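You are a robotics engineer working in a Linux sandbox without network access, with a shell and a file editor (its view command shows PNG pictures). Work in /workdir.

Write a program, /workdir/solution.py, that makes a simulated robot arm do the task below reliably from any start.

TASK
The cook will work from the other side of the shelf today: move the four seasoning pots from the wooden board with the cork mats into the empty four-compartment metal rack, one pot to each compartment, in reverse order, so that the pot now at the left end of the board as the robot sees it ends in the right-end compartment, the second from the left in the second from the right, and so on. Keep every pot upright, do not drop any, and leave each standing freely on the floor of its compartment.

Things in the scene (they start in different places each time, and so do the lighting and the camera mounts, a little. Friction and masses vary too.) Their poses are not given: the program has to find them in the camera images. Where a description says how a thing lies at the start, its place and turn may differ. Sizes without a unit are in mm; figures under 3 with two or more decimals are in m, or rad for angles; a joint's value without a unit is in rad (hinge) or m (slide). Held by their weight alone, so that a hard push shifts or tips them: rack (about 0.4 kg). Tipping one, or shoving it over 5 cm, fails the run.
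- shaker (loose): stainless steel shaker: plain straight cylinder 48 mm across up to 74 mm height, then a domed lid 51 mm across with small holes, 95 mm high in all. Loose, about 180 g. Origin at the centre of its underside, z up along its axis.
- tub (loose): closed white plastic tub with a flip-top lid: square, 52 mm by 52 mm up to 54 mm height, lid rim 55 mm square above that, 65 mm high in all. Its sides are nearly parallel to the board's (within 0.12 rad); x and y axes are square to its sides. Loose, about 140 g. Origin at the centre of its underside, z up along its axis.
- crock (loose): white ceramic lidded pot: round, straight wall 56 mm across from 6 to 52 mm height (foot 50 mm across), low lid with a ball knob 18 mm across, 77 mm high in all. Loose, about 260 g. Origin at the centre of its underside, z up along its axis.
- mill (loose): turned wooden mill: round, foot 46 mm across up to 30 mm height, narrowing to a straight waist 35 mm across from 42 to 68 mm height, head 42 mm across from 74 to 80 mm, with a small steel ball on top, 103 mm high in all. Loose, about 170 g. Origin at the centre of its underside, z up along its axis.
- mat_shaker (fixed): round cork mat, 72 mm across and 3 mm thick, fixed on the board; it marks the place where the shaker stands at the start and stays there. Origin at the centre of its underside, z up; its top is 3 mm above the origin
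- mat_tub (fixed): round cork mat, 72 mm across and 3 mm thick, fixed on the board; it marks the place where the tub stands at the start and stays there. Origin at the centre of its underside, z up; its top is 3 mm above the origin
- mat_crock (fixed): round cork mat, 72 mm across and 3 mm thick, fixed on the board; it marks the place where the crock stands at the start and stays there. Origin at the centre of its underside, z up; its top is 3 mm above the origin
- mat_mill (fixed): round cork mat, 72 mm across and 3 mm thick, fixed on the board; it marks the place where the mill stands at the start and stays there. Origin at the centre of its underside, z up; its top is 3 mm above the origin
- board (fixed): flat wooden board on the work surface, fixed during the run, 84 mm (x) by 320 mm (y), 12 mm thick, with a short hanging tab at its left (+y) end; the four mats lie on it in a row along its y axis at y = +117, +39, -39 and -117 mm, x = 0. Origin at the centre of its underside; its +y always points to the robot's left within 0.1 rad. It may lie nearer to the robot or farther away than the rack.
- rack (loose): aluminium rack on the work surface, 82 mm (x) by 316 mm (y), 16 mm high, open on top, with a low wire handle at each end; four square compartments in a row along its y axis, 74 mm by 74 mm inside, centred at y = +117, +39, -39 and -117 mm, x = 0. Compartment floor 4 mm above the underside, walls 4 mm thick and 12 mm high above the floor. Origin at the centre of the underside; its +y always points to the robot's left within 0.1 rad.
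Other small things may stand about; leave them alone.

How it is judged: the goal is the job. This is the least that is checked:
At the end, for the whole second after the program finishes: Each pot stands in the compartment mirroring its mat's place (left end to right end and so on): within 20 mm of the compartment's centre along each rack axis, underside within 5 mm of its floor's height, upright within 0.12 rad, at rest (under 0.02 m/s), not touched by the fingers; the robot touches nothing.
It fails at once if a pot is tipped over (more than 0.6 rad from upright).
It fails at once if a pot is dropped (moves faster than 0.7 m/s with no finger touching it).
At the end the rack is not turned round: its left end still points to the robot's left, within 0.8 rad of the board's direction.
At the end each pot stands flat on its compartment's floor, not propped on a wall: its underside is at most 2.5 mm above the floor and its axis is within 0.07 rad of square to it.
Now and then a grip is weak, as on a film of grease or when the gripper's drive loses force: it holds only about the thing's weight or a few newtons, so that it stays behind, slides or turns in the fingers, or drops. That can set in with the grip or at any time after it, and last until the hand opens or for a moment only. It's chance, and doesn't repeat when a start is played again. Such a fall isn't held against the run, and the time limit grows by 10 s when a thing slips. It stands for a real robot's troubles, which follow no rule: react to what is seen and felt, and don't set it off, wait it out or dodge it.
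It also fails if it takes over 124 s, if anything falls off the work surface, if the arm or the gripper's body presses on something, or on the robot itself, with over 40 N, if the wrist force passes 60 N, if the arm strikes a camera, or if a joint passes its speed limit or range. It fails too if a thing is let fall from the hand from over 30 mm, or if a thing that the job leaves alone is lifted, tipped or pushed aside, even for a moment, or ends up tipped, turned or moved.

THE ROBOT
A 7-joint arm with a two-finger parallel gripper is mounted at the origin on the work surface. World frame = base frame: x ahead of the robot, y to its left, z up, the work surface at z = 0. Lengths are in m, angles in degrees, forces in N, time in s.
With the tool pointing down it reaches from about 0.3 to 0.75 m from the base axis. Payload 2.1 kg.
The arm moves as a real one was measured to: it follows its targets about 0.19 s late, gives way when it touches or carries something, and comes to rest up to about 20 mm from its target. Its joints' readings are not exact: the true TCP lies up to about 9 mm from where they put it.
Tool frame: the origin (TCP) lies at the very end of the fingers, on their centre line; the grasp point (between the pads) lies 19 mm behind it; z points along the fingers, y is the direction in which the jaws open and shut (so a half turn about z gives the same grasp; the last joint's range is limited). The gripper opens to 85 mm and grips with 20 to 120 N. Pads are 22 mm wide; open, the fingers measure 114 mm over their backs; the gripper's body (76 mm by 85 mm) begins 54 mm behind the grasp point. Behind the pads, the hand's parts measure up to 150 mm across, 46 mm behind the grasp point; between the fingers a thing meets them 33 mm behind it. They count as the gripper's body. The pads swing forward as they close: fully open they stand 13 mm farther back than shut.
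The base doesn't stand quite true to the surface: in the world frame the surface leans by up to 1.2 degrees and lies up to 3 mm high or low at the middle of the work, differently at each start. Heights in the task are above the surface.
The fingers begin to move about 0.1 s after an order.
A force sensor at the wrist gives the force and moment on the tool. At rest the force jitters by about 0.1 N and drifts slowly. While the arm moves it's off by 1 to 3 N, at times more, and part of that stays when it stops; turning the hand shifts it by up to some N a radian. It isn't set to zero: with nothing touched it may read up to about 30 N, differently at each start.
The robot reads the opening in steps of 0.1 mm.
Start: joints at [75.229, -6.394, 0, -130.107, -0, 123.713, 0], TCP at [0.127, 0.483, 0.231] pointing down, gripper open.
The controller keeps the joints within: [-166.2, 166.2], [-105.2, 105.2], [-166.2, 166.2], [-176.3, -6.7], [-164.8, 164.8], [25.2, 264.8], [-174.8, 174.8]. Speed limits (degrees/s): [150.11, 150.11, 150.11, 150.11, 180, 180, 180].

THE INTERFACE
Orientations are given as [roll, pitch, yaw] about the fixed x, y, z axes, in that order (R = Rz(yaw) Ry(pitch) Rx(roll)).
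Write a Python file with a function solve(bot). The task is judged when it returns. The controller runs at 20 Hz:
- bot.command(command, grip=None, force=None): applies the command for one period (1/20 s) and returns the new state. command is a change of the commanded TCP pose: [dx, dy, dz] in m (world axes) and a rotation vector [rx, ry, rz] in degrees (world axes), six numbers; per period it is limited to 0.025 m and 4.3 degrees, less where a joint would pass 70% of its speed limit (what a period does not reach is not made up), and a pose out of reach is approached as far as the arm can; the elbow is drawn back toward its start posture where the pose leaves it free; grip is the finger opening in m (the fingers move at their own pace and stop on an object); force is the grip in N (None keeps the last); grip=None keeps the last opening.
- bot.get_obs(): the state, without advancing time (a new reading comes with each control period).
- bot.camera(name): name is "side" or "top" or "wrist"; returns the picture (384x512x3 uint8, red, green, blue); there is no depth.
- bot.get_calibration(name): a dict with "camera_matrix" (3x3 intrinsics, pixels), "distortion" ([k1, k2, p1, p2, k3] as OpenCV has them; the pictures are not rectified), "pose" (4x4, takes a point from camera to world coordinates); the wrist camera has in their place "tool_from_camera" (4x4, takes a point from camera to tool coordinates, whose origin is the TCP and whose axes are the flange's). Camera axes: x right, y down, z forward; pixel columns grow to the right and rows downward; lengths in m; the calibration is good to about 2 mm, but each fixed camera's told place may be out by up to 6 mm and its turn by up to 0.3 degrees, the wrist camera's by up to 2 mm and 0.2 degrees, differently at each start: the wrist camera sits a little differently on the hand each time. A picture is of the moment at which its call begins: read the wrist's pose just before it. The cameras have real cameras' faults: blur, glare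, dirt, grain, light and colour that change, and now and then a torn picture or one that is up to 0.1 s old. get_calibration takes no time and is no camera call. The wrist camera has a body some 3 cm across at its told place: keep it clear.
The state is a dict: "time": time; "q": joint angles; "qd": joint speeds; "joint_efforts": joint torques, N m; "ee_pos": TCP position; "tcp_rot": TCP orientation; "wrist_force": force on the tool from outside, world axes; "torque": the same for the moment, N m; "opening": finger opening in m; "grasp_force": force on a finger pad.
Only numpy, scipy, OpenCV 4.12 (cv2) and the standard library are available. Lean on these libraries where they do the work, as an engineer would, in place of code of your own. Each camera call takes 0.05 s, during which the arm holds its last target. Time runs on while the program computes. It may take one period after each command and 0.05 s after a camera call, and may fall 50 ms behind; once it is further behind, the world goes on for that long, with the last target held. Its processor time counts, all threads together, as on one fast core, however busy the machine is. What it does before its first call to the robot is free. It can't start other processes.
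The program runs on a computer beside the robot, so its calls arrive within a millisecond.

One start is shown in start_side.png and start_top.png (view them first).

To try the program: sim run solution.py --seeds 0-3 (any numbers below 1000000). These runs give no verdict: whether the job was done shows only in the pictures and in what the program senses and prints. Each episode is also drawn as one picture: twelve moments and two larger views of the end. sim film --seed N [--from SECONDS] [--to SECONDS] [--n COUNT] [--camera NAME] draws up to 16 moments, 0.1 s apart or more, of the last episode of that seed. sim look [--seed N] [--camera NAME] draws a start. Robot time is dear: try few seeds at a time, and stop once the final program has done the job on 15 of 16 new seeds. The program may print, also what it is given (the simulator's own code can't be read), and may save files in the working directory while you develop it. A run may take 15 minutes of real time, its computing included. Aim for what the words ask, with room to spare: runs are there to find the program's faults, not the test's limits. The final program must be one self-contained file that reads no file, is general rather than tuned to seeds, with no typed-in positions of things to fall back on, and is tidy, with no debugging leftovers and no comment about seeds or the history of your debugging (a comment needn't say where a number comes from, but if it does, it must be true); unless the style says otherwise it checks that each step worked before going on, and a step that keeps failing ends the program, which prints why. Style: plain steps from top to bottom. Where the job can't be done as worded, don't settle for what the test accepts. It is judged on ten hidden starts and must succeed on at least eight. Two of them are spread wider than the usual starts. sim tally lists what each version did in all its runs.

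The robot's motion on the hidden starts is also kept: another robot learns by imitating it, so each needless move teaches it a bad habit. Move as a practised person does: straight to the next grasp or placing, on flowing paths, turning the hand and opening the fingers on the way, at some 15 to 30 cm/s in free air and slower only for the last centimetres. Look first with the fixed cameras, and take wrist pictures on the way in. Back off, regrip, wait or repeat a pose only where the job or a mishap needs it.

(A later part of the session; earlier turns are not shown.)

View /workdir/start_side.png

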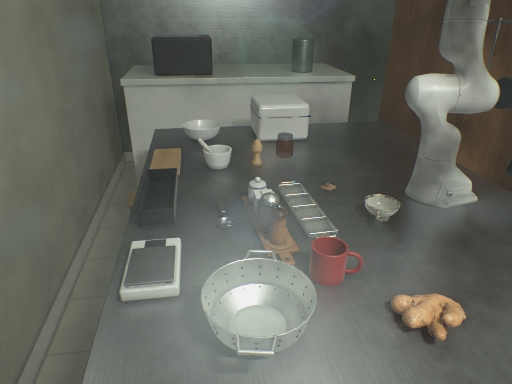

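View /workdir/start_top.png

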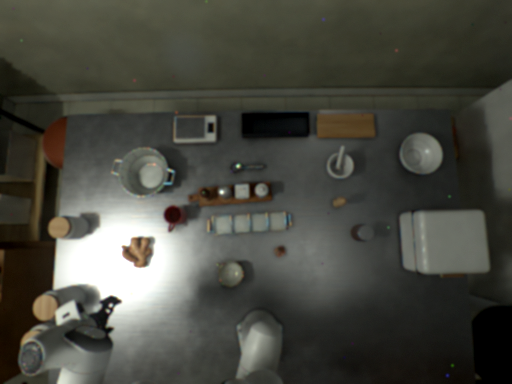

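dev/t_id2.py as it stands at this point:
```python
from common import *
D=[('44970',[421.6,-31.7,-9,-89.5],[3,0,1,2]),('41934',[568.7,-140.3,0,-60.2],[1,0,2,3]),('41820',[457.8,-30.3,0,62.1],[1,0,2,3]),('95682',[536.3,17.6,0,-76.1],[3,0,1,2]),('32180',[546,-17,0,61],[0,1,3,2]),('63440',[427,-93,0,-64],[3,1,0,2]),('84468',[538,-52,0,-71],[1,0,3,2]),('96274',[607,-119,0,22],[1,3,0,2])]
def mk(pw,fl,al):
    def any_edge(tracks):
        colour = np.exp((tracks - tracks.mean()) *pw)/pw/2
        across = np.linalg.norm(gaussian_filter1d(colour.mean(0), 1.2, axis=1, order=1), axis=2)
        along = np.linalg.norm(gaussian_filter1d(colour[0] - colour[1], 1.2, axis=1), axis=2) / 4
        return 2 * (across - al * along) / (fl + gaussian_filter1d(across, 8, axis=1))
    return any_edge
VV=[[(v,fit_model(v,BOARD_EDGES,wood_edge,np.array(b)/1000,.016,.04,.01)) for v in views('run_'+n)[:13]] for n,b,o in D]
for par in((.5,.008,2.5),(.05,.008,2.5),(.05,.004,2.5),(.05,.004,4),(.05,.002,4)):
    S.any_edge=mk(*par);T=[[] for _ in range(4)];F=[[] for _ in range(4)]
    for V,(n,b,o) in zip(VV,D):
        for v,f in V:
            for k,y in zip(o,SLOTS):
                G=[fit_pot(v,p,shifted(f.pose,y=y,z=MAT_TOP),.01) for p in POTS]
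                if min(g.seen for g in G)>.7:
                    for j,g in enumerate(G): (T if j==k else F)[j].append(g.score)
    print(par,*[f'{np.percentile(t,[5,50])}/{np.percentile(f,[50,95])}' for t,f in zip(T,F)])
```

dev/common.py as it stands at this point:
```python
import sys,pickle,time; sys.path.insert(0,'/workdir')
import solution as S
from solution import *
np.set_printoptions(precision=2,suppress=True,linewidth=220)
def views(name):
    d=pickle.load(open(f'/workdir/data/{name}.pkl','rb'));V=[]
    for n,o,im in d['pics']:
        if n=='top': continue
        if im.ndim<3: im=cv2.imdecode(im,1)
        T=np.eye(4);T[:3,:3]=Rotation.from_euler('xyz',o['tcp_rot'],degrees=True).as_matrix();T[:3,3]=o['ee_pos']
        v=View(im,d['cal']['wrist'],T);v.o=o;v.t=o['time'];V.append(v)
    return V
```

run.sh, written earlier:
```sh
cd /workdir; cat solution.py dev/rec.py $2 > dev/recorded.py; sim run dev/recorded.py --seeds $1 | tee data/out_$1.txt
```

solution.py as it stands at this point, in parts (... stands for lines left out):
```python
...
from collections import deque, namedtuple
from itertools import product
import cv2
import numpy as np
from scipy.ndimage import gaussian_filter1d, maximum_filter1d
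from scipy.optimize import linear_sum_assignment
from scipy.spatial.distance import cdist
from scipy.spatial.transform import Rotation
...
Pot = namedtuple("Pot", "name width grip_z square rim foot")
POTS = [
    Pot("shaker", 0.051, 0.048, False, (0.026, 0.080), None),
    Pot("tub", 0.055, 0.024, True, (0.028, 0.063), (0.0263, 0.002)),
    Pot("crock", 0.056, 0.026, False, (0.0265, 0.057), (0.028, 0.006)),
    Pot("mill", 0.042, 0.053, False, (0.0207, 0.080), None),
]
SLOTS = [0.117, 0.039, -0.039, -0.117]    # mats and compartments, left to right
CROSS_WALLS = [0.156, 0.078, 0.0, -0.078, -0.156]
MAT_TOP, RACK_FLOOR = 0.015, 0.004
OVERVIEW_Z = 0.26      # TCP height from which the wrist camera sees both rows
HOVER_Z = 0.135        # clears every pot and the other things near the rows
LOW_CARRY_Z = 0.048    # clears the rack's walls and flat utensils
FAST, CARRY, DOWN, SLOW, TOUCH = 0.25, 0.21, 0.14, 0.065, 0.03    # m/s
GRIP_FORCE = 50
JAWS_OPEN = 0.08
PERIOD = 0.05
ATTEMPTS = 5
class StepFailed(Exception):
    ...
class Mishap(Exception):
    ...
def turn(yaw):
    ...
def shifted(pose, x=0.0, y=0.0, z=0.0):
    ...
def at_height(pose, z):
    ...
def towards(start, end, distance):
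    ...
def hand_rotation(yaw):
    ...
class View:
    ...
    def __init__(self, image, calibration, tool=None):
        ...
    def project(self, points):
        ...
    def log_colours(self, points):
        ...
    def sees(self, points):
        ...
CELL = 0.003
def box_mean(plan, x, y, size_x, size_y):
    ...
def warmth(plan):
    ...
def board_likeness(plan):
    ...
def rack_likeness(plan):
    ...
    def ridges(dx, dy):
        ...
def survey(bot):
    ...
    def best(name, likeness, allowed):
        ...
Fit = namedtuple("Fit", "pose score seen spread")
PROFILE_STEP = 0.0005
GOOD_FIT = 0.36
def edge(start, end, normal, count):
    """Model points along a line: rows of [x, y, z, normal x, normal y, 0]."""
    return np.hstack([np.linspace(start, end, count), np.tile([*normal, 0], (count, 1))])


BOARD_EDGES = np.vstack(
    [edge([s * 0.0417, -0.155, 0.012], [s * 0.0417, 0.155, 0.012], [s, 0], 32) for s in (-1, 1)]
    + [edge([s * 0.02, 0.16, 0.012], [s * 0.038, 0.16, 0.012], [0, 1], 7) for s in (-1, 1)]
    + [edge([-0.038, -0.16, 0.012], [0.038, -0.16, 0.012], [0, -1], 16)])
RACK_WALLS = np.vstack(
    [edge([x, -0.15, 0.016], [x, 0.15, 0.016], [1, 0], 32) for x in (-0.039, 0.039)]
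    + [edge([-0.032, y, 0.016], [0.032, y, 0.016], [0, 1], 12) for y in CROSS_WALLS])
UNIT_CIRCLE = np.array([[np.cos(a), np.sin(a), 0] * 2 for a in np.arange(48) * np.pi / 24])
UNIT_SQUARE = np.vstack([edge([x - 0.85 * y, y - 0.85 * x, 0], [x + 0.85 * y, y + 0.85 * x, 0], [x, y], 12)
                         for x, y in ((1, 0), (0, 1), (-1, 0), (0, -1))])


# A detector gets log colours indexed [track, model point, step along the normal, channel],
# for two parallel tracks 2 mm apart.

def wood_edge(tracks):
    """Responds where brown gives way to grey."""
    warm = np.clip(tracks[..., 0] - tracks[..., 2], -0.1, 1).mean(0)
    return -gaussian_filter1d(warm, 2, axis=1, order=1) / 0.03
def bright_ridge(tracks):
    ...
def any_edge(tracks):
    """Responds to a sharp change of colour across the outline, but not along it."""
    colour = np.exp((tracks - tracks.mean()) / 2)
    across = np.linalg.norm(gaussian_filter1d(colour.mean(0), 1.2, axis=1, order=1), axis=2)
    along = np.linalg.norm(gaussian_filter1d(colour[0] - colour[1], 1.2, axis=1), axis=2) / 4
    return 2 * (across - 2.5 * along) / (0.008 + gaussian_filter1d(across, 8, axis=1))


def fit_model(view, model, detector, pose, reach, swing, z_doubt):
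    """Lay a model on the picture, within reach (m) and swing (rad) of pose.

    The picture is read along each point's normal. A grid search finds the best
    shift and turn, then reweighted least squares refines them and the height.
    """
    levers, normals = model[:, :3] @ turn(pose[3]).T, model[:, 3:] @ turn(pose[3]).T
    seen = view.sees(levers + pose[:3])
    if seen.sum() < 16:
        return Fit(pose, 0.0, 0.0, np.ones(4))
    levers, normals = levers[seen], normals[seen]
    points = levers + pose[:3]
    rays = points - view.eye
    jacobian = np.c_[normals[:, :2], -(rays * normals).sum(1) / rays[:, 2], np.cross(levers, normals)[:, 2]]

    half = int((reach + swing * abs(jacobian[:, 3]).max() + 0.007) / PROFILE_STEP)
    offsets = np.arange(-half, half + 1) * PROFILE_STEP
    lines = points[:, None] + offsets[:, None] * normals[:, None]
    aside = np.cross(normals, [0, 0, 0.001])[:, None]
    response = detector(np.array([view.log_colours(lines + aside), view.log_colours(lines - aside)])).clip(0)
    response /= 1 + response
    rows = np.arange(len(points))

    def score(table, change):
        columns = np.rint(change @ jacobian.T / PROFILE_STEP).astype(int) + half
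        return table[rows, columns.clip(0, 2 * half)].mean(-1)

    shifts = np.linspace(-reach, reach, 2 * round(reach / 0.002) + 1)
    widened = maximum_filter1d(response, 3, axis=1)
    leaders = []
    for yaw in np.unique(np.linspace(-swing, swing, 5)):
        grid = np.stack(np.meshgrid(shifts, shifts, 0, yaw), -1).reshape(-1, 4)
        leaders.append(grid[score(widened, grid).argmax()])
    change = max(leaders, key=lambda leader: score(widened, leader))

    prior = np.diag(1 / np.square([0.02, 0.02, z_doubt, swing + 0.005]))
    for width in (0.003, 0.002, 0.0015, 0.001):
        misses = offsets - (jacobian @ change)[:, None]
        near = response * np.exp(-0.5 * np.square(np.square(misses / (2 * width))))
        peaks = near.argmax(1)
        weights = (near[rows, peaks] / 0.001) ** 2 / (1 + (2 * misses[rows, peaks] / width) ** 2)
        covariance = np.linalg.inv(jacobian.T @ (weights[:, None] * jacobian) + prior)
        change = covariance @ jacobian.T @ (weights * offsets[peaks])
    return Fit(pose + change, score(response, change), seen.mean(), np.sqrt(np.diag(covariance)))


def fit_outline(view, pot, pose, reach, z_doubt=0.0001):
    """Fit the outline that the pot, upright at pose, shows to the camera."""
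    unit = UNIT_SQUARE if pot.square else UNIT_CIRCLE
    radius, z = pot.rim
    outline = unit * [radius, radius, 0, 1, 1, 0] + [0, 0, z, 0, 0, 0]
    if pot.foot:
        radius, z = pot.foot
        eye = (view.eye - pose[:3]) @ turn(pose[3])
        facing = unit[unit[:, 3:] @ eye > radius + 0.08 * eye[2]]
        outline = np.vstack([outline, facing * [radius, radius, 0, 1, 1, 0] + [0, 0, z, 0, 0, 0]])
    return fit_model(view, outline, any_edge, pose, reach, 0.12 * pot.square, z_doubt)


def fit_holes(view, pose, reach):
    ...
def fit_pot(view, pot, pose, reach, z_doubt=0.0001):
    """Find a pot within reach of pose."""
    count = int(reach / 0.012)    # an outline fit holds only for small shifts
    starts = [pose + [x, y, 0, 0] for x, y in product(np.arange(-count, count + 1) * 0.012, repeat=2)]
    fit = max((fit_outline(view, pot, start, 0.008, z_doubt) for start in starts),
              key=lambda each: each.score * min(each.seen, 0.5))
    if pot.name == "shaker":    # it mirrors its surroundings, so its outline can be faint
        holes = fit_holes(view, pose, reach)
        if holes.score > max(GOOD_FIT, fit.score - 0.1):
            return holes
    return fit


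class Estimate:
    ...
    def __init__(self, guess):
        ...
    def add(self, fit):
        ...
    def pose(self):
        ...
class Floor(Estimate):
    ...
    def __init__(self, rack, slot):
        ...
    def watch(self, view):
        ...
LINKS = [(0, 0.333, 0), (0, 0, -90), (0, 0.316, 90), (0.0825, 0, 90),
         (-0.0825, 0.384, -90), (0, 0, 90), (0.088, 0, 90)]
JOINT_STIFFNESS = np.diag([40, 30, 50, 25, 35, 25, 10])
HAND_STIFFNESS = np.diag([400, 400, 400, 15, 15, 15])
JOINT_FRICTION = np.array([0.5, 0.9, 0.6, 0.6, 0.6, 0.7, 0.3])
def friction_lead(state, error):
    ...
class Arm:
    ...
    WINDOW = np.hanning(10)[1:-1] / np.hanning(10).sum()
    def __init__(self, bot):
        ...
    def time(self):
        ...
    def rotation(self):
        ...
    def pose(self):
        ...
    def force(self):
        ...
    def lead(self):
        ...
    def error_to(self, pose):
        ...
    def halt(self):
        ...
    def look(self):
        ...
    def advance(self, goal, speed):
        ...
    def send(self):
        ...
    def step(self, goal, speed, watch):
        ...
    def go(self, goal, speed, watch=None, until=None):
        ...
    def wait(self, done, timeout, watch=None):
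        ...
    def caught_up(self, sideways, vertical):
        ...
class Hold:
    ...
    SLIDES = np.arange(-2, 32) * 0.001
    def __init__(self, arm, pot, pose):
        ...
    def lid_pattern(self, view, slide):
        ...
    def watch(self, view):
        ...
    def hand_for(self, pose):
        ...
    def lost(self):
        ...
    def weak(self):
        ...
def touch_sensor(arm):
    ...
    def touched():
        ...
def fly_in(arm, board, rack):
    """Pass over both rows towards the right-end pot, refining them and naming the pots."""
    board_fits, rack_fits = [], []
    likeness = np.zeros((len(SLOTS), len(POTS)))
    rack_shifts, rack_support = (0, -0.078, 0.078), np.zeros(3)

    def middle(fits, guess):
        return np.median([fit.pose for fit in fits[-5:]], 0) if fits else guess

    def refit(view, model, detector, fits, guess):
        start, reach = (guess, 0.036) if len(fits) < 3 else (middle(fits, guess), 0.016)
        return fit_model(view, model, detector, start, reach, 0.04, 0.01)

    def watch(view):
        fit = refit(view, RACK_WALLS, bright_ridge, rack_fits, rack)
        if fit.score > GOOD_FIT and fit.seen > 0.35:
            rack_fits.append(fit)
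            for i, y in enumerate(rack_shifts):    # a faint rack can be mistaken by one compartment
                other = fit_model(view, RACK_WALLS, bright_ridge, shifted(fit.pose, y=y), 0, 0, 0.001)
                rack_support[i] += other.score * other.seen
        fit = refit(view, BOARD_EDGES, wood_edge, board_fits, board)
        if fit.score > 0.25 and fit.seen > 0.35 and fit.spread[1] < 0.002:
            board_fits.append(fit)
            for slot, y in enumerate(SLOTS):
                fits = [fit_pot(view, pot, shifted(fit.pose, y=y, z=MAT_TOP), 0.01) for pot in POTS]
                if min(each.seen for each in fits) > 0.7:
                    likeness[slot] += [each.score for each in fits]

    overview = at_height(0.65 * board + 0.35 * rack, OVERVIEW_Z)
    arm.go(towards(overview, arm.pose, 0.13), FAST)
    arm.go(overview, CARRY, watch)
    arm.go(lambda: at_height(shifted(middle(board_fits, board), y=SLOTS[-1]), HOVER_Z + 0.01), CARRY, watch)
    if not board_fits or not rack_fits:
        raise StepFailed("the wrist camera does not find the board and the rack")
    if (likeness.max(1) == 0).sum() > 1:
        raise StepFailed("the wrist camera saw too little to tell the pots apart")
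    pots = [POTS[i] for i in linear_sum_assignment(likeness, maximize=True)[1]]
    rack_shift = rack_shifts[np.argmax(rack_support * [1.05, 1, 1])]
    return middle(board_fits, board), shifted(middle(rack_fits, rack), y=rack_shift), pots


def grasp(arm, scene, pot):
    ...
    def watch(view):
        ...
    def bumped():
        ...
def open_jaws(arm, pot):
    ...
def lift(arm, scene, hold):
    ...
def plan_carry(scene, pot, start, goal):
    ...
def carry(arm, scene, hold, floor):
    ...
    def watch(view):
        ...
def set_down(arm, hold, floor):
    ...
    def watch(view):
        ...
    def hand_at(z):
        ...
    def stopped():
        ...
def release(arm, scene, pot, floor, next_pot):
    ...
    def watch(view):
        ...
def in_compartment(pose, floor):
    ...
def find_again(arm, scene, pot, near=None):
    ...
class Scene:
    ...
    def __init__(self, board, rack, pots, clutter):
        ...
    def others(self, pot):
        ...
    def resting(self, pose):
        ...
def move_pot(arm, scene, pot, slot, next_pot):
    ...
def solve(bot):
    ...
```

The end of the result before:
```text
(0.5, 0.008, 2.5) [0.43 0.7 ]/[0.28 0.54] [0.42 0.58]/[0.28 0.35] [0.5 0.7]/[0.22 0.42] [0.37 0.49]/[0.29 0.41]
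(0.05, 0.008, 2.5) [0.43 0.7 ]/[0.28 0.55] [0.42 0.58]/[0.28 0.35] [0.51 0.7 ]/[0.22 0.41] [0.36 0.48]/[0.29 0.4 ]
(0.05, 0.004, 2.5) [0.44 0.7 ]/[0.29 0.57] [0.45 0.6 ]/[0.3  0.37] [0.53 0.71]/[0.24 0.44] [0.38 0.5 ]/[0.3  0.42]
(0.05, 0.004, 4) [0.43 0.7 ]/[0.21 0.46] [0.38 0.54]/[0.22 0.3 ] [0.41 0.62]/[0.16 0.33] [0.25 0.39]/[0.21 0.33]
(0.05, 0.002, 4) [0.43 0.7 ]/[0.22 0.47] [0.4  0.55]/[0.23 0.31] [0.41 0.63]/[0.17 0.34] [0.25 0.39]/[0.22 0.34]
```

```bash
cd /workdir; python3 - <<'E'
s=open('solution.py').read()
def rep(a,b):
    global s
    assert a in s,a
    s=s.replace(a,b)
rep('''    fit = max((fit_outline(view, pot, start, 0.008, z_doubt) for start in starts),
              key=lambda each: each.score * min(each.seen, 0.5))
''','''    rough = max((fit_outline(view, pot, start, 0.008) for start in starts),
                key=lambda each: each.score * min(each.seen, 0.5))
    fit = fit_outline(view, pot, rough.pose, 0, z_doubt)
''')
rep("pose, reach, 0.12 * pot.square, z_doubt)","pose, reach, swing, z_doubt)")
rep("    return fit_model(view, outline","    swing = (0.12 if reach else 0.03) * pot.square\n    return fit_model(view, outline")
rep('''    colour = np.exp((tracks - tracks.mean()) / 2)
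''','')
rep("colour.mean(0), 1.2","tracks.mean(0), 1.2");rep("colour[0] - colour[1]","tracks[0] - tracks[1]")
rep("(across - 2.5 * along) / (0.008 +","(across - 3 * along) / (0.01 +")
open('solution.py','w').write(s)
E
sed -i 's/^for par in.*/for par in((.01,.005,3),(.01,.005,4)):/' dev/t_id2.py; OMP_NUM_THREADS=1 python3 dev/t_id2.py; sh dev/run.sh 12
```

```text
(0.01, 0.005, 3) [0.48 0.7 ]/[0.25 0.6 ] [0.43 0.62]/[0.26 0.33] [0.6  0.72]/[0.21 0.43] [0.4  0.53]/[0.27 0.39]
(0.01, 0.005, 4) [0.46 0.71]/[0.21 0.52] [0.41 0.59]/[0.21 0.3 ] [0.54 0.68]/[0.16 0.39] [0.34 0.46]/[0.21 0.35]
seed 12: ran (33.74 s, 0.19 s of it while the program computed)
  peaks (forces smoothed over 0.04 s; joint_speed as a share of its limit): {'wrist_N': 9.0, 'joint_speed': 0.3}
  printed:
    REC 41934
     id [[0.36, 1.0, 0.34, 0.31], [1.0, 0.28, 0.4, 0.36], [0.78, 0.35, 1.0, 0.41], [0.95, 0.85, 0.64, 1.0]] [2.6 3.8 1.5 0.4] fits 6 8 [4.6 4.1 3.6]
     fly [570.2, -141.1, 2.5, -57.6] [445.4, 80.9, -6.1, -81.2] [4.6, -16.7, 2.5, 2.4] [11.7, -10.1, -6.1, 8.8] ['tub', 'shaker', 'crock', 'mill']
     grasp 5.79 mill err [-0.0, -0.8, 2.9, 0.6, -6.9, -3.5] moved [-8.4, 8.7, -0.2, 0.0] ptp [0.4, 0.4, 0.6] sc [53, 39, 45, 47]
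       down 10.44 err [-1.1, -0.2, -1.6, 0.9, 0.8, 3.2] slide 0.0 moved [2.7, 4.8, 3.3, -3.0] ptp [0.1, 0.3, 0.0] sc [34, 36, 54, 54, 73, 74, 78, 74, 76, 75]
       left [1.4, -2.5] [48, 60, 49]
     grasp 14.34 crock err [-0.7, -0.2, 0.2, -1.1, -1.9, -2.2] moved [-1.6, 5.7, 1.3, 0.0] ptp [0.3, 0.5, 0.2] sc [76, 73, 73, 72]
       down 18.24 err [0.9, 0.7, 1.7, 1.8, -5.0, 0.4] slide 0.0 moved [-0.5, 0.3, -0.4, 0.3] ptp [0.4, 1.2, 0.5] sc [43, 43, 49, 67, 70, 56, 63, 69, 72]
       left [3.3, -0.1] [69, 67, 70]
     grasp 21.59 shaker err [-0.7, -0.0, -0.2, 2.5, -2.2, -6.9] moved [0.0, 9.7, 0.0, 0.0] ptp [0.5, 1.0, 0.0] sc [85, 82, 83, 87, 88]
       HIGH
       down 25.24 err [-2.3, -1.1, -0.5, 2.6, 2.4, -4.3] slide 0.0 moved [-0.5, -0.2, 2.0, 3.2] ptp [0.3, 0.4, 1.1] sc [57, 53, 63, 66, 70, 77, 77, 76, 70, 71, 73, 72]
       left [0.0, -3.0] [88, 86, 86]
     grasp 28.49 tub err [0.4, 0.3, 0.7, 1.8, -2.8, -5.1] moved [6.6, 10.4, -1.6, -60.9] ptp [8.3, 13.7, 2.0] sc [46, 41, 59, 38, 49, 63]
       down 31.19 err [-1.1, 0.9, 0.4, 1.1, 2.2, -11.1] slide 0.0 moved [-0.2, 0.1, -0.6, 7.4] ptp [0.4, 0.2, 0.1] sc [64, 60, 53, 54, 51, 60, 59]
       left [3.5, -10.0] [59, 50]
    All four pots stand in the rack in reverse order.
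seed 12 drawn, picture: /workdir/pics/film_13_12.png
1 run
```

```bash
cd /workdir; cat > dev/t_t.py <<'E'
from common import *
V=views('run_41934');b=np.array([570.2, -141.1, 2.5, -57.6])/1000;p=shifted(b,y=.117,z=.015);out=[]
for v in V[:13]:
    f=fit_model(v,BOARD_EDGES,wood_edge,b,.016,.04,.01);print('%.2f'%v.t,f.pose*1000,f.score,f.seen,f.spread*1000)
for v in V:
    if 26.3<v.t<28.1 or 28.6<v.t<28.8 or v.t>32.1:
        f=fit_pot(v,POTS[1],p,.014,.002);print('%.2f'%v.t,(f.pose-p)*1000,f.score,f.seen)
        o=cv2.resize(np.uint8(np.clip(v.image*1.5,0,255))[...,::-1],None,fx=1.5,fy=1.5)
        for u in (v.project(UNIT_SQUARE[:,:3]@turn(f.pose[3]).T*.028+f.pose[:3]+[0,0,.063])+.5)*1.5-.5: cv2.circle(o,tuple(np.round(u).astype(int)),1,(0,0,255),-1)
        out.append(o[150:,130:650])
out+=[out[0]*0]*3
cv2.imwrite('pics/m.png',np.vstack([np.hstack(out[i:i+3]) for i in range(0,len(out)-3,3)]))
E
python3 dev/t_t.py
```

View /workdir/pics/m.png

```text
2.39 [ 571.95 -136.66    4.94  -57.42] 0.48772666 0.30851063829787234 [ 3.35  0.82  8.08 13.7 ]
2.59 [ 570.9  -137.85   10.6   -52.67] 0.5454497 0.3723404255319149 [ 2.02  0.52  4.34 10.9 ]
2.79 [ 570.54 -143.66    0.6  -102.04] 0.35421082 0.4574468085106383 [ 1.63  1.31  4.54 12.23]
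2.99 [ 571.63 -139.42    3.97  -53.  ] 0.41127267 0.5106382978723404 [0.95 1.34 3.99 6.9 ]
3.19 [ 571.25 -140.81    3.75  -52.61] 0.44154146 0.574468085106383 [0.67 1.33 3.42 5.63]
3.39 [ 570.28 -140.74    2.6   -56.28] 0.4580994 0.6382978723404256 [0.43 1.42 3.17 4.61]
3.59 [ 569.4  -141.27    0.76  -59.58] 0.53070974 0.6063829787234043 [0.34 1.58 2.53 3.93]
3.79 [ 568.02 -149.73    0.97  -59.77] 0.57357097 0.6276595744680851 [0.31 2.13 2.16 3.35]
3.99 [ 567.4  -140.62    0.91  -58.75] 0.6223217 0.6382978723404256 [0.27 2.4  1.95 2.83]
4.19 [ 566.64 -140.58    1.42  -61.39] 0.70714897 0.6914893617021277 [0.27 0.5  1.85 3.03]
4.39 [ 565.96 -139.81    0.72  -61.91] 0.7045938 0.5851063829787234 [0.38 0.41 2.01 3.92]
4.59 [ 565.33 -139.13    1.64  -61.  ] 0.6920164 0.48936170212765956 [0.61 0.4  2.19 5.61]
4.79 [ 565.17 -138.52    1.38  -60.53] 0.6806087 0.43617021276595747 [0.89 0.46 2.25 7.29]
26.34 [-14.38  12.78  -0.91 -44.89] 0.45818788 1.0
26.54 [  3.28  10.93  -1.79 -42.47] 0.4663442 1.0
26.74 [ -0.23   9.26  -0.35 -59.64] 0.42268765 1.0
26.94 [ -0.04   8.59  -1.52 -46.02] 0.61721927 0.95
27.14 [ -0.22   8.17  -1.13 -28.75] 0.4191699 1.0
27.34 [  0.13   9.21  -2.32 -51.13] 0.6787208 1.0
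27.54 [  6.19   8.99  -1.73 -63.24] 0.56779677 0.85
28.79 [  7.98   9.91  -0.4  -52.12] 0.4536047 0.5
32.19 [-17.01  -0.64  -0.04 -15.5 ] 0.29316127 0.5694444444444444
```

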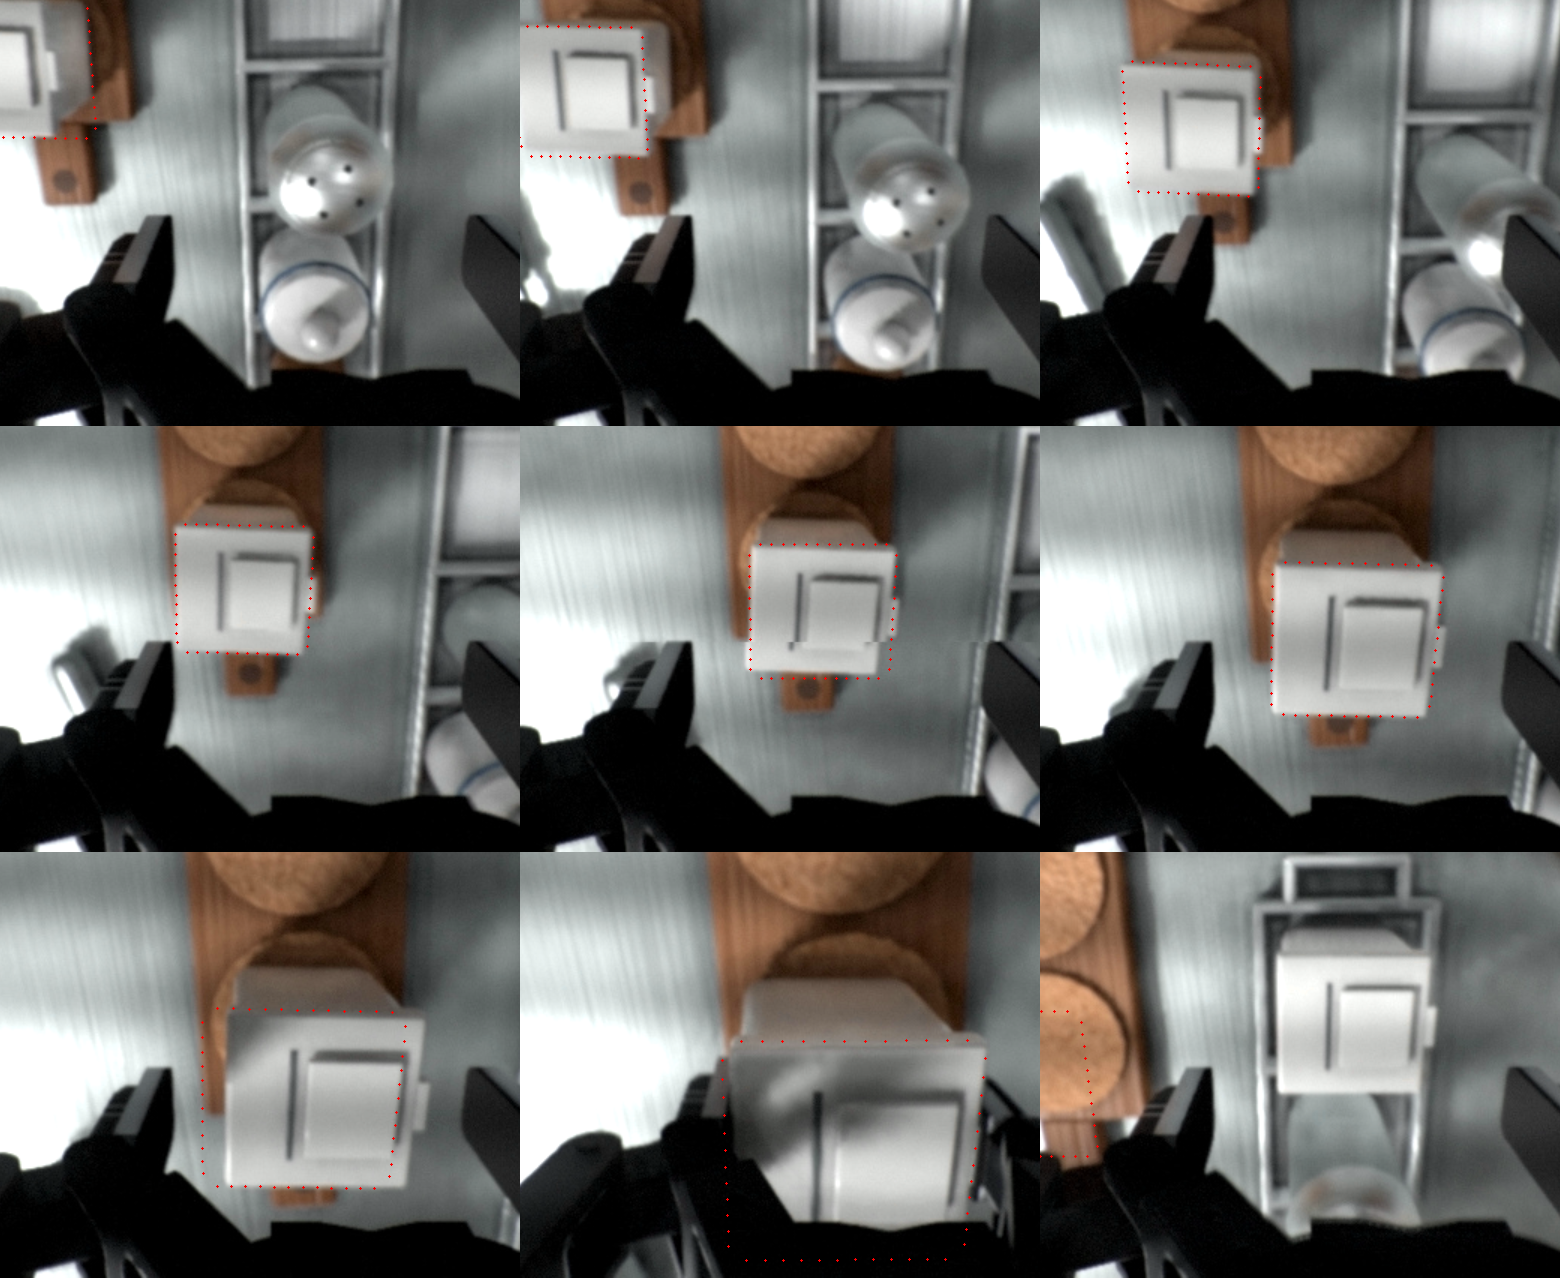

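```bash
cd /workdir; cat > dev/t_lid.py <<'E'
from common import *
exec(open('/workdir/dev/t_id2.py').read().split('\n')[1]);acc=[]
x,y=np.mgrid[-.04:.04:.0002,-.04:.04:.0002]
for n,b,o in D:
    p=shifted(np.array(b)/1000,y=SLOTS[o.index(1)]+.004,z=.013);a=[]
    for v in views('run_'+n)[:13]:
        f=fit_pot(v,POTS[1],p,.01,.003)
        if f.score>.55 and f.seen>.9: g=v.log_colours(np.dstack([x,y,0*x+.064])@turn(f.pose[3]).T+f.pose[:3]).mean(2);a.append(g-g[100:300,100:300].mean())
    acc.append(np.mean(a,0))
cv2.imwrite('pics/m.png',np.clip(180+300*np.vstack([np.hstack(acc[:4]),np.hstack(acc[4:])]),0,255).astype(np.uint8))
from scipy.signal import find_peaks
for pr in (np.mean([abs(np.gradient(a[:,150:250].mean(1))) for a in acc],0),np.mean([abs(np.gradient(a[100:190].mean(0))) for a in acc],0)):
    k=find_peaks(pr,.002,distance=4)[0];print(k*.2-40,pr[k]*100)
E
python3 dev/t_lid.py
```

View /workdir/pics/m.png

```text
[-38.2 -35.4 -31.  -26.2 -23.8 -20.2   4.2   7.8  10.2  27.8  33.2  34.6  38.4] [0.39 0.26 2.87 0.31 0.57 1.3  0.99 2.65 3.41 3.27 0.34 0.27 0.38]
[-37.8 -36.  -34.  -32.6 -28.2 -18.  -15.   15.8  19.   19.8  28.2  39.2] [0.37 0.64 0.87 0.83 4.49 2.76 3.21 0.93 0.31 0.29 4.41 0.35]
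```

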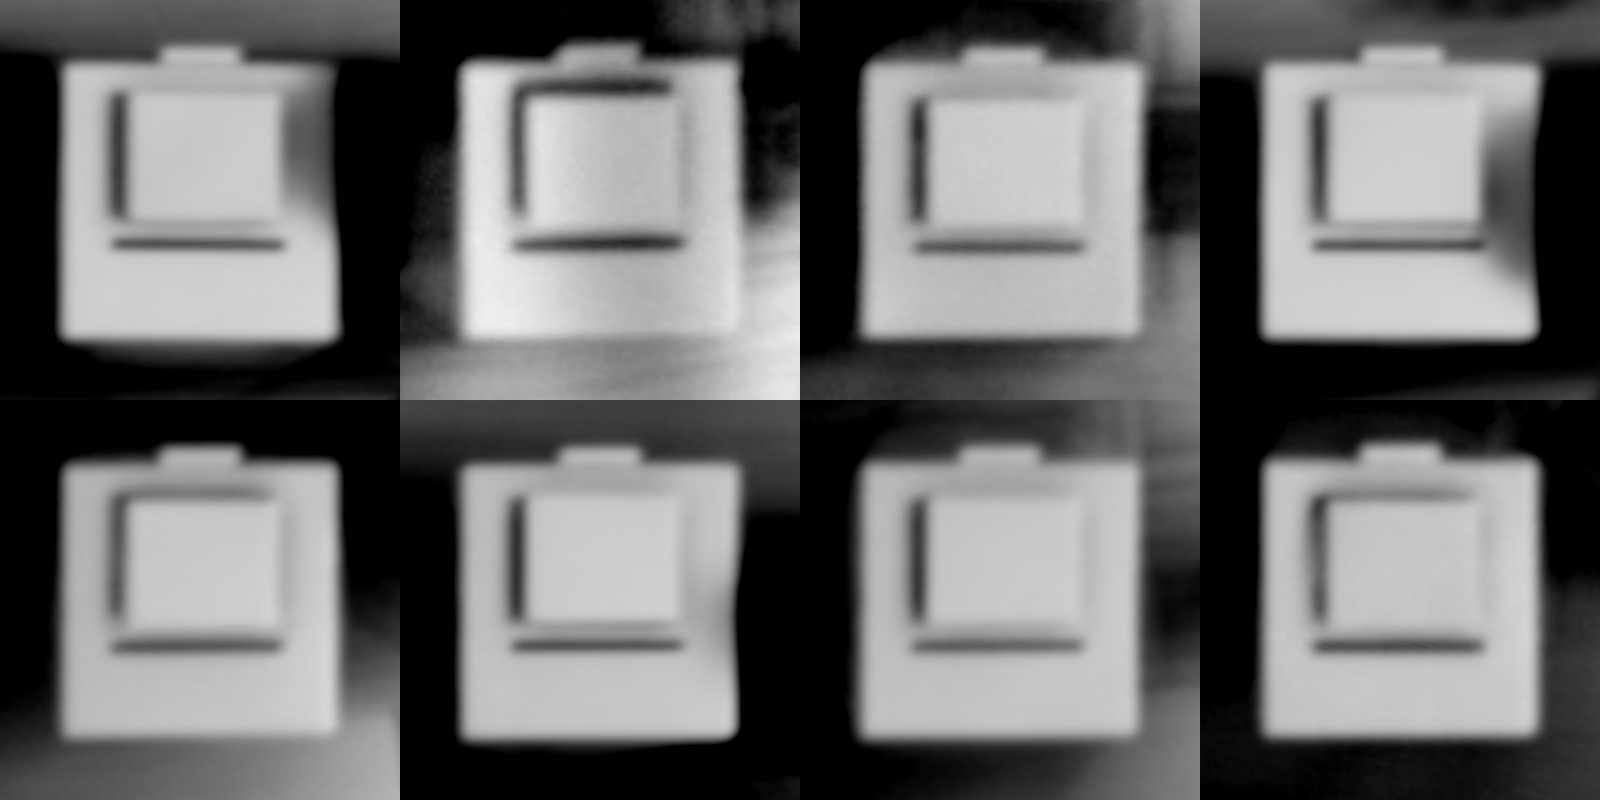

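```bash
cd /workdir; python3 - <<'E'
s=open('solution.py').read()
def rep(a,b):
    global s
    assert a in s,a
    s=s.replace(a,b)
rep('''(-1, 0), (0, -1))])
''','''(-1, 0), (0, -1))])
FLIP_LID = np.vstack(    # the tub's hinge line and one side of its flap
    [edge([x, -0.014, 0.064], [x, 0.014, 0.064], [1, 0], 6) for x in (0.0077, 0.0103)]
    + [edge([-0.018, y, 0.064], [0.002, y, 0.064], [0, 1], 5) for y in (-0.015, -0.0178)])
''')
rep('''    swing = (0.12 if''','''    if pot.square:
        outline = np.vstack([outline, FLIP_LID])
    swing = (0.12 if''')
rep('''            board_fits.append(fit)
            for slot, y in enumerate(SLOTS):
                fits = [fit_pot(view, pot, shifted(fit.pose, y=y, z=MAT_TOP), 0.01) for pot in POTS]
''','''            board_fits.append(fit)
        if board_fits:
            for slot, y in enumerate(SLOTS):
                fits = [fit_pot(view, pot, shifted(board_fits[-1].pose, y=y, z=MAT_TOP), 0.01) for pot in POTS]
''')
rep('''    arm.go(towards(overview, arm.pose, 0.13)''','''    overview[1] = min(overview[1], board[1])
    arm.go(towards(overview, arm.pose, 0.13 + board[1] - overview[1])''')
rep('''    if not board_fits or not rack_fits:
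        raise StepFailed("the wrist camera does not find the board and the rack")''','''    if not board_fits:
        raise StepFailed("the wrist camera does not find the board")''')
rep('''    return middle(board_fits, board), shifted(middle(rack_fits, rack), y=rack_shift), pots''','''    offset = middle(board_fits, board) - board
    return board + offset, shifted(middle(rack_fits, rack + offset), y=rack_shift), pots''')
open('solution.py','w').write(s)
E
cat > dev/t_jump.py <<'E'
from common import *
for n,b,o in [('41934',[568.7,-140.3,0,-60.2],[1,0,2,3]),('95682',[536.3,17.6,0,-76.1],[3,0,1,2]),('84468',[538,-52,-2,-71],[1,0,3,2]),('96274',[607,-119,-3,22],[1,3,0,2])]:
    V=views('run_'+n);G=[i for i in range(1,len(V)) if V[i].o['grasp_force']>10>V[i-1].o['grasp_force']]
    for i,s in zip(G,(3,2,1,0)):
        p=shifted(np.array(b)/1000,y=SLOTS[s],z=.015);r=[]
        for v in V[i-5:i]:
            t=time.process_time();f=fit_pot(v,POTS[o[s]],p,.014,.002);t=time.process_time()-t;r.append('%s %.2f'%(np.round((f.pose-p)[:2]*1000),f.score) if f.seen>.7 else '-')
        print(n,POTS[o[s]].name,*r,'%.0fms'%(t*1000))
E
OMP_NUM_THREADS=1 python3 dev/t_jump.py && sh dev/run.sh 22
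```

```text
41934 mill [-6.  6.] 0.45 [-7.  8.] 0.50 [-8.  8.] 0.49 [-7.  9.] 0.46 [-7.  9.] 0.37 25ms
41934 crock [3. 4.] 0.73 [1. 5.] 0.75 [-0.  5.] 0.72 [-0.  5.] 0.73 [-0.  6.] 0.72 26ms
41934 shaker [6. 6.] 0.85 [3. 8.] 0.82 [1. 9.] 0.84 [ 1. 10.] 0.88 [ 1. 11.] 0.89 30ms
41934 tub [3. 9.] 0.53 [2. 9.] 0.67 [2. 9.] 0.49 [ 1. 10.] 0.71 [ 1. 10.] 0.67 39ms
95682 crock [-2.  6.] 0.74 [-3.  6.] 0.74 [-3.  7.] 0.76 [-3.  8.] 0.72 [-3.  8.] 0.65 26ms
95682 tub [-1.  8.] 0.71 [-1.  9.] 0.68 [-1. 11.] 0.72 [-1. 11.] 0.69 [-1. 12.] 0.65 36ms
95682 shaker - [0. 2.] 0.81 [1. 3.] 0.78 [1. 4.] 0.78 [1. 5.] 0.78 29ms
95682 mill - [0. 8.] 0.54 [ 0. 10.] 0.67 [ 0. 10.] 0.68 [ 0. 11.] 0.68 23ms
84468 crock [-6.  5.] 0.72 [-7.  6.] 0.73 [-7.  7.] 0.73 [-6.  8.] 0.74 [-6.  9.] 0.68 25ms
84468 mill [-1.  1.] 0.52 [-0.  3.] 0.56 [-1.  3.] 0.56 [-1.  3.] 0.47 [-0.  3.] 0.49 20ms
84468 shaker - [0. 5.] 0.77 [1. 6.] 0.64 [2. 7.] 0.73 [2. 8.] 0.67 26ms
84468 tub [-0.  7.] 0.68 [1. 7.] 0.68 [1. 8.] 0.68 [1. 9.] 0.62 [1. 9.] 0.67 39ms
96274 crock [-6. -1.] 0.74 [-6. -0.] 0.76 [-5.  1.] 0.74 [-5.  1.] 0.71 [-5.  2.] 0.67 27ms
96274 shaker [-0.  2.] 0.78 [-2.  3.] 0.82 [-5.  3.] 0.82 [-6.  4.] 0.84 [-6.  5.] 0.84 32ms
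96274 mill [-4.  7.] 0.55 [-5.  7.] 0.66 [-4.  7.] 0.49 [-4.  6.] 0.55 [-4.  6.] 0.53 14ms
96274 tub - [-1.  8.] 0.64 [-1.  8.] 0.68 [-1.  9.] 0.70 [-1. 10.] 0.68 25ms
seed 22: ran (32.04 s, 0.19 s of it while the program computed)
  peaks (forces smoothed over 0.04 s; joint_speed as a share of its limit): {'wrist_N': 9.18, 'joint_speed': 0.35}
  printed:
    REC 53881
     id [[0.47, 0.23, 0.32, 1.0], [0.77, 0.26, 1.0, 0.35], [0.38, 1.0, 0.32, 0.3], [1.0, 0.23, 0.47, 0.41]] [1.2 3.1 3.3 2.4] fits 7 6 [2.7 1.8 2.7]
     fly [602.4, -10.1, -4.6, 44.5] [427.9, -107.6, -0.8, 73.5] [5.4, -10.2, -4.6, 14.5] [5.5, -15.0, -0.8, 13.5] ['mill', 'crock', 'tub', 'shaker']
     grasp 5.33 shaker err [-0.1, -0.8, 2.5, -1.7, -3.3, -7.1] moved [-7.2, 6.3, 0.0, 0.0] ptp [0.2, 2.0, 0.0] sc [82, 81, 83, 85, 84]
       down 8.97 err [0.5, -0.5, -7.0, 0.4, -5.3, -6.9] slide -2.0 moved [-1.1, 6.4, -1.3, 4.8] ptp [0.2, 0.3, 0.2] sc [57, 58, 55, 65, 69, 73, 72, 67, 74, 72, 68]
       left [12.0, -2.5] [84, 83, 82]
     grasp 12.22 tub err [-0.3, 0.3, 1.5, 2.5, -3.3, -5.2] moved [1.4, 5.6, -1.5, 11.6] ptp [0.2, 1.9, 0.9] sc [69, 72, 66, 68, 69, 65, 67]
       down 15.28 err [-0.5, -0.4, -3.7, -1.0, -0.5, -8.4] slide 0.0 moved [-1.6, -0.2, 0.7, -0.7] ptp [0.1, 0.1, 0.3] sc [62, 62, 62, 63, 67, 66, 69, 69]
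       left [0.1, -2.3] [51, 53, 53]
     grasp 18.52 crock err [0.2, -0.1, 1.3, -2.8, -2.8, -2.2] moved [1.9, 3.4, 1.3, 0.0] ptp [0.7, 0.6, 2.0] sc [67, 73, 69, 70]
       down 21.93 err [-0.9, -0.2, -1.1, -1.8, 0.6, -8.4] slide 0.0 moved [-1.2, -0.6, 1.1, -0.9] ptp [0.3, 0.2, 0.4] sc [76, 68, 70, 63, 68, 71, 70, 69, 68]
       left [0.0, -2.4] [66, 61, 53]
     grasp 25.57 mill err [-0.2, 1.8, 0.4, 2.5, -2.1, -0.4] moved [5.9, 6.8, -0.7, 0.0] ptp [0.3, 0.9, 0.5] sc [48, 69, 57]
       down 29.62 err [-2.5, 0.5, -2.1, -0.5, 3.0, 3.9] slide 0.0 moved [-1.9, -0.4, 0.2, -9.1] ptp [0.1, 0.5, 0.3] sc [77, 77, 71, 56, 59, 71, 77, 74, 73]
       left [-1.2, -0.3] [44, 46]
    All four pots stand in the rack in reverse order.
seed 22 drawn, picture: /workdir/pics/film_14_22.png
1 run
```

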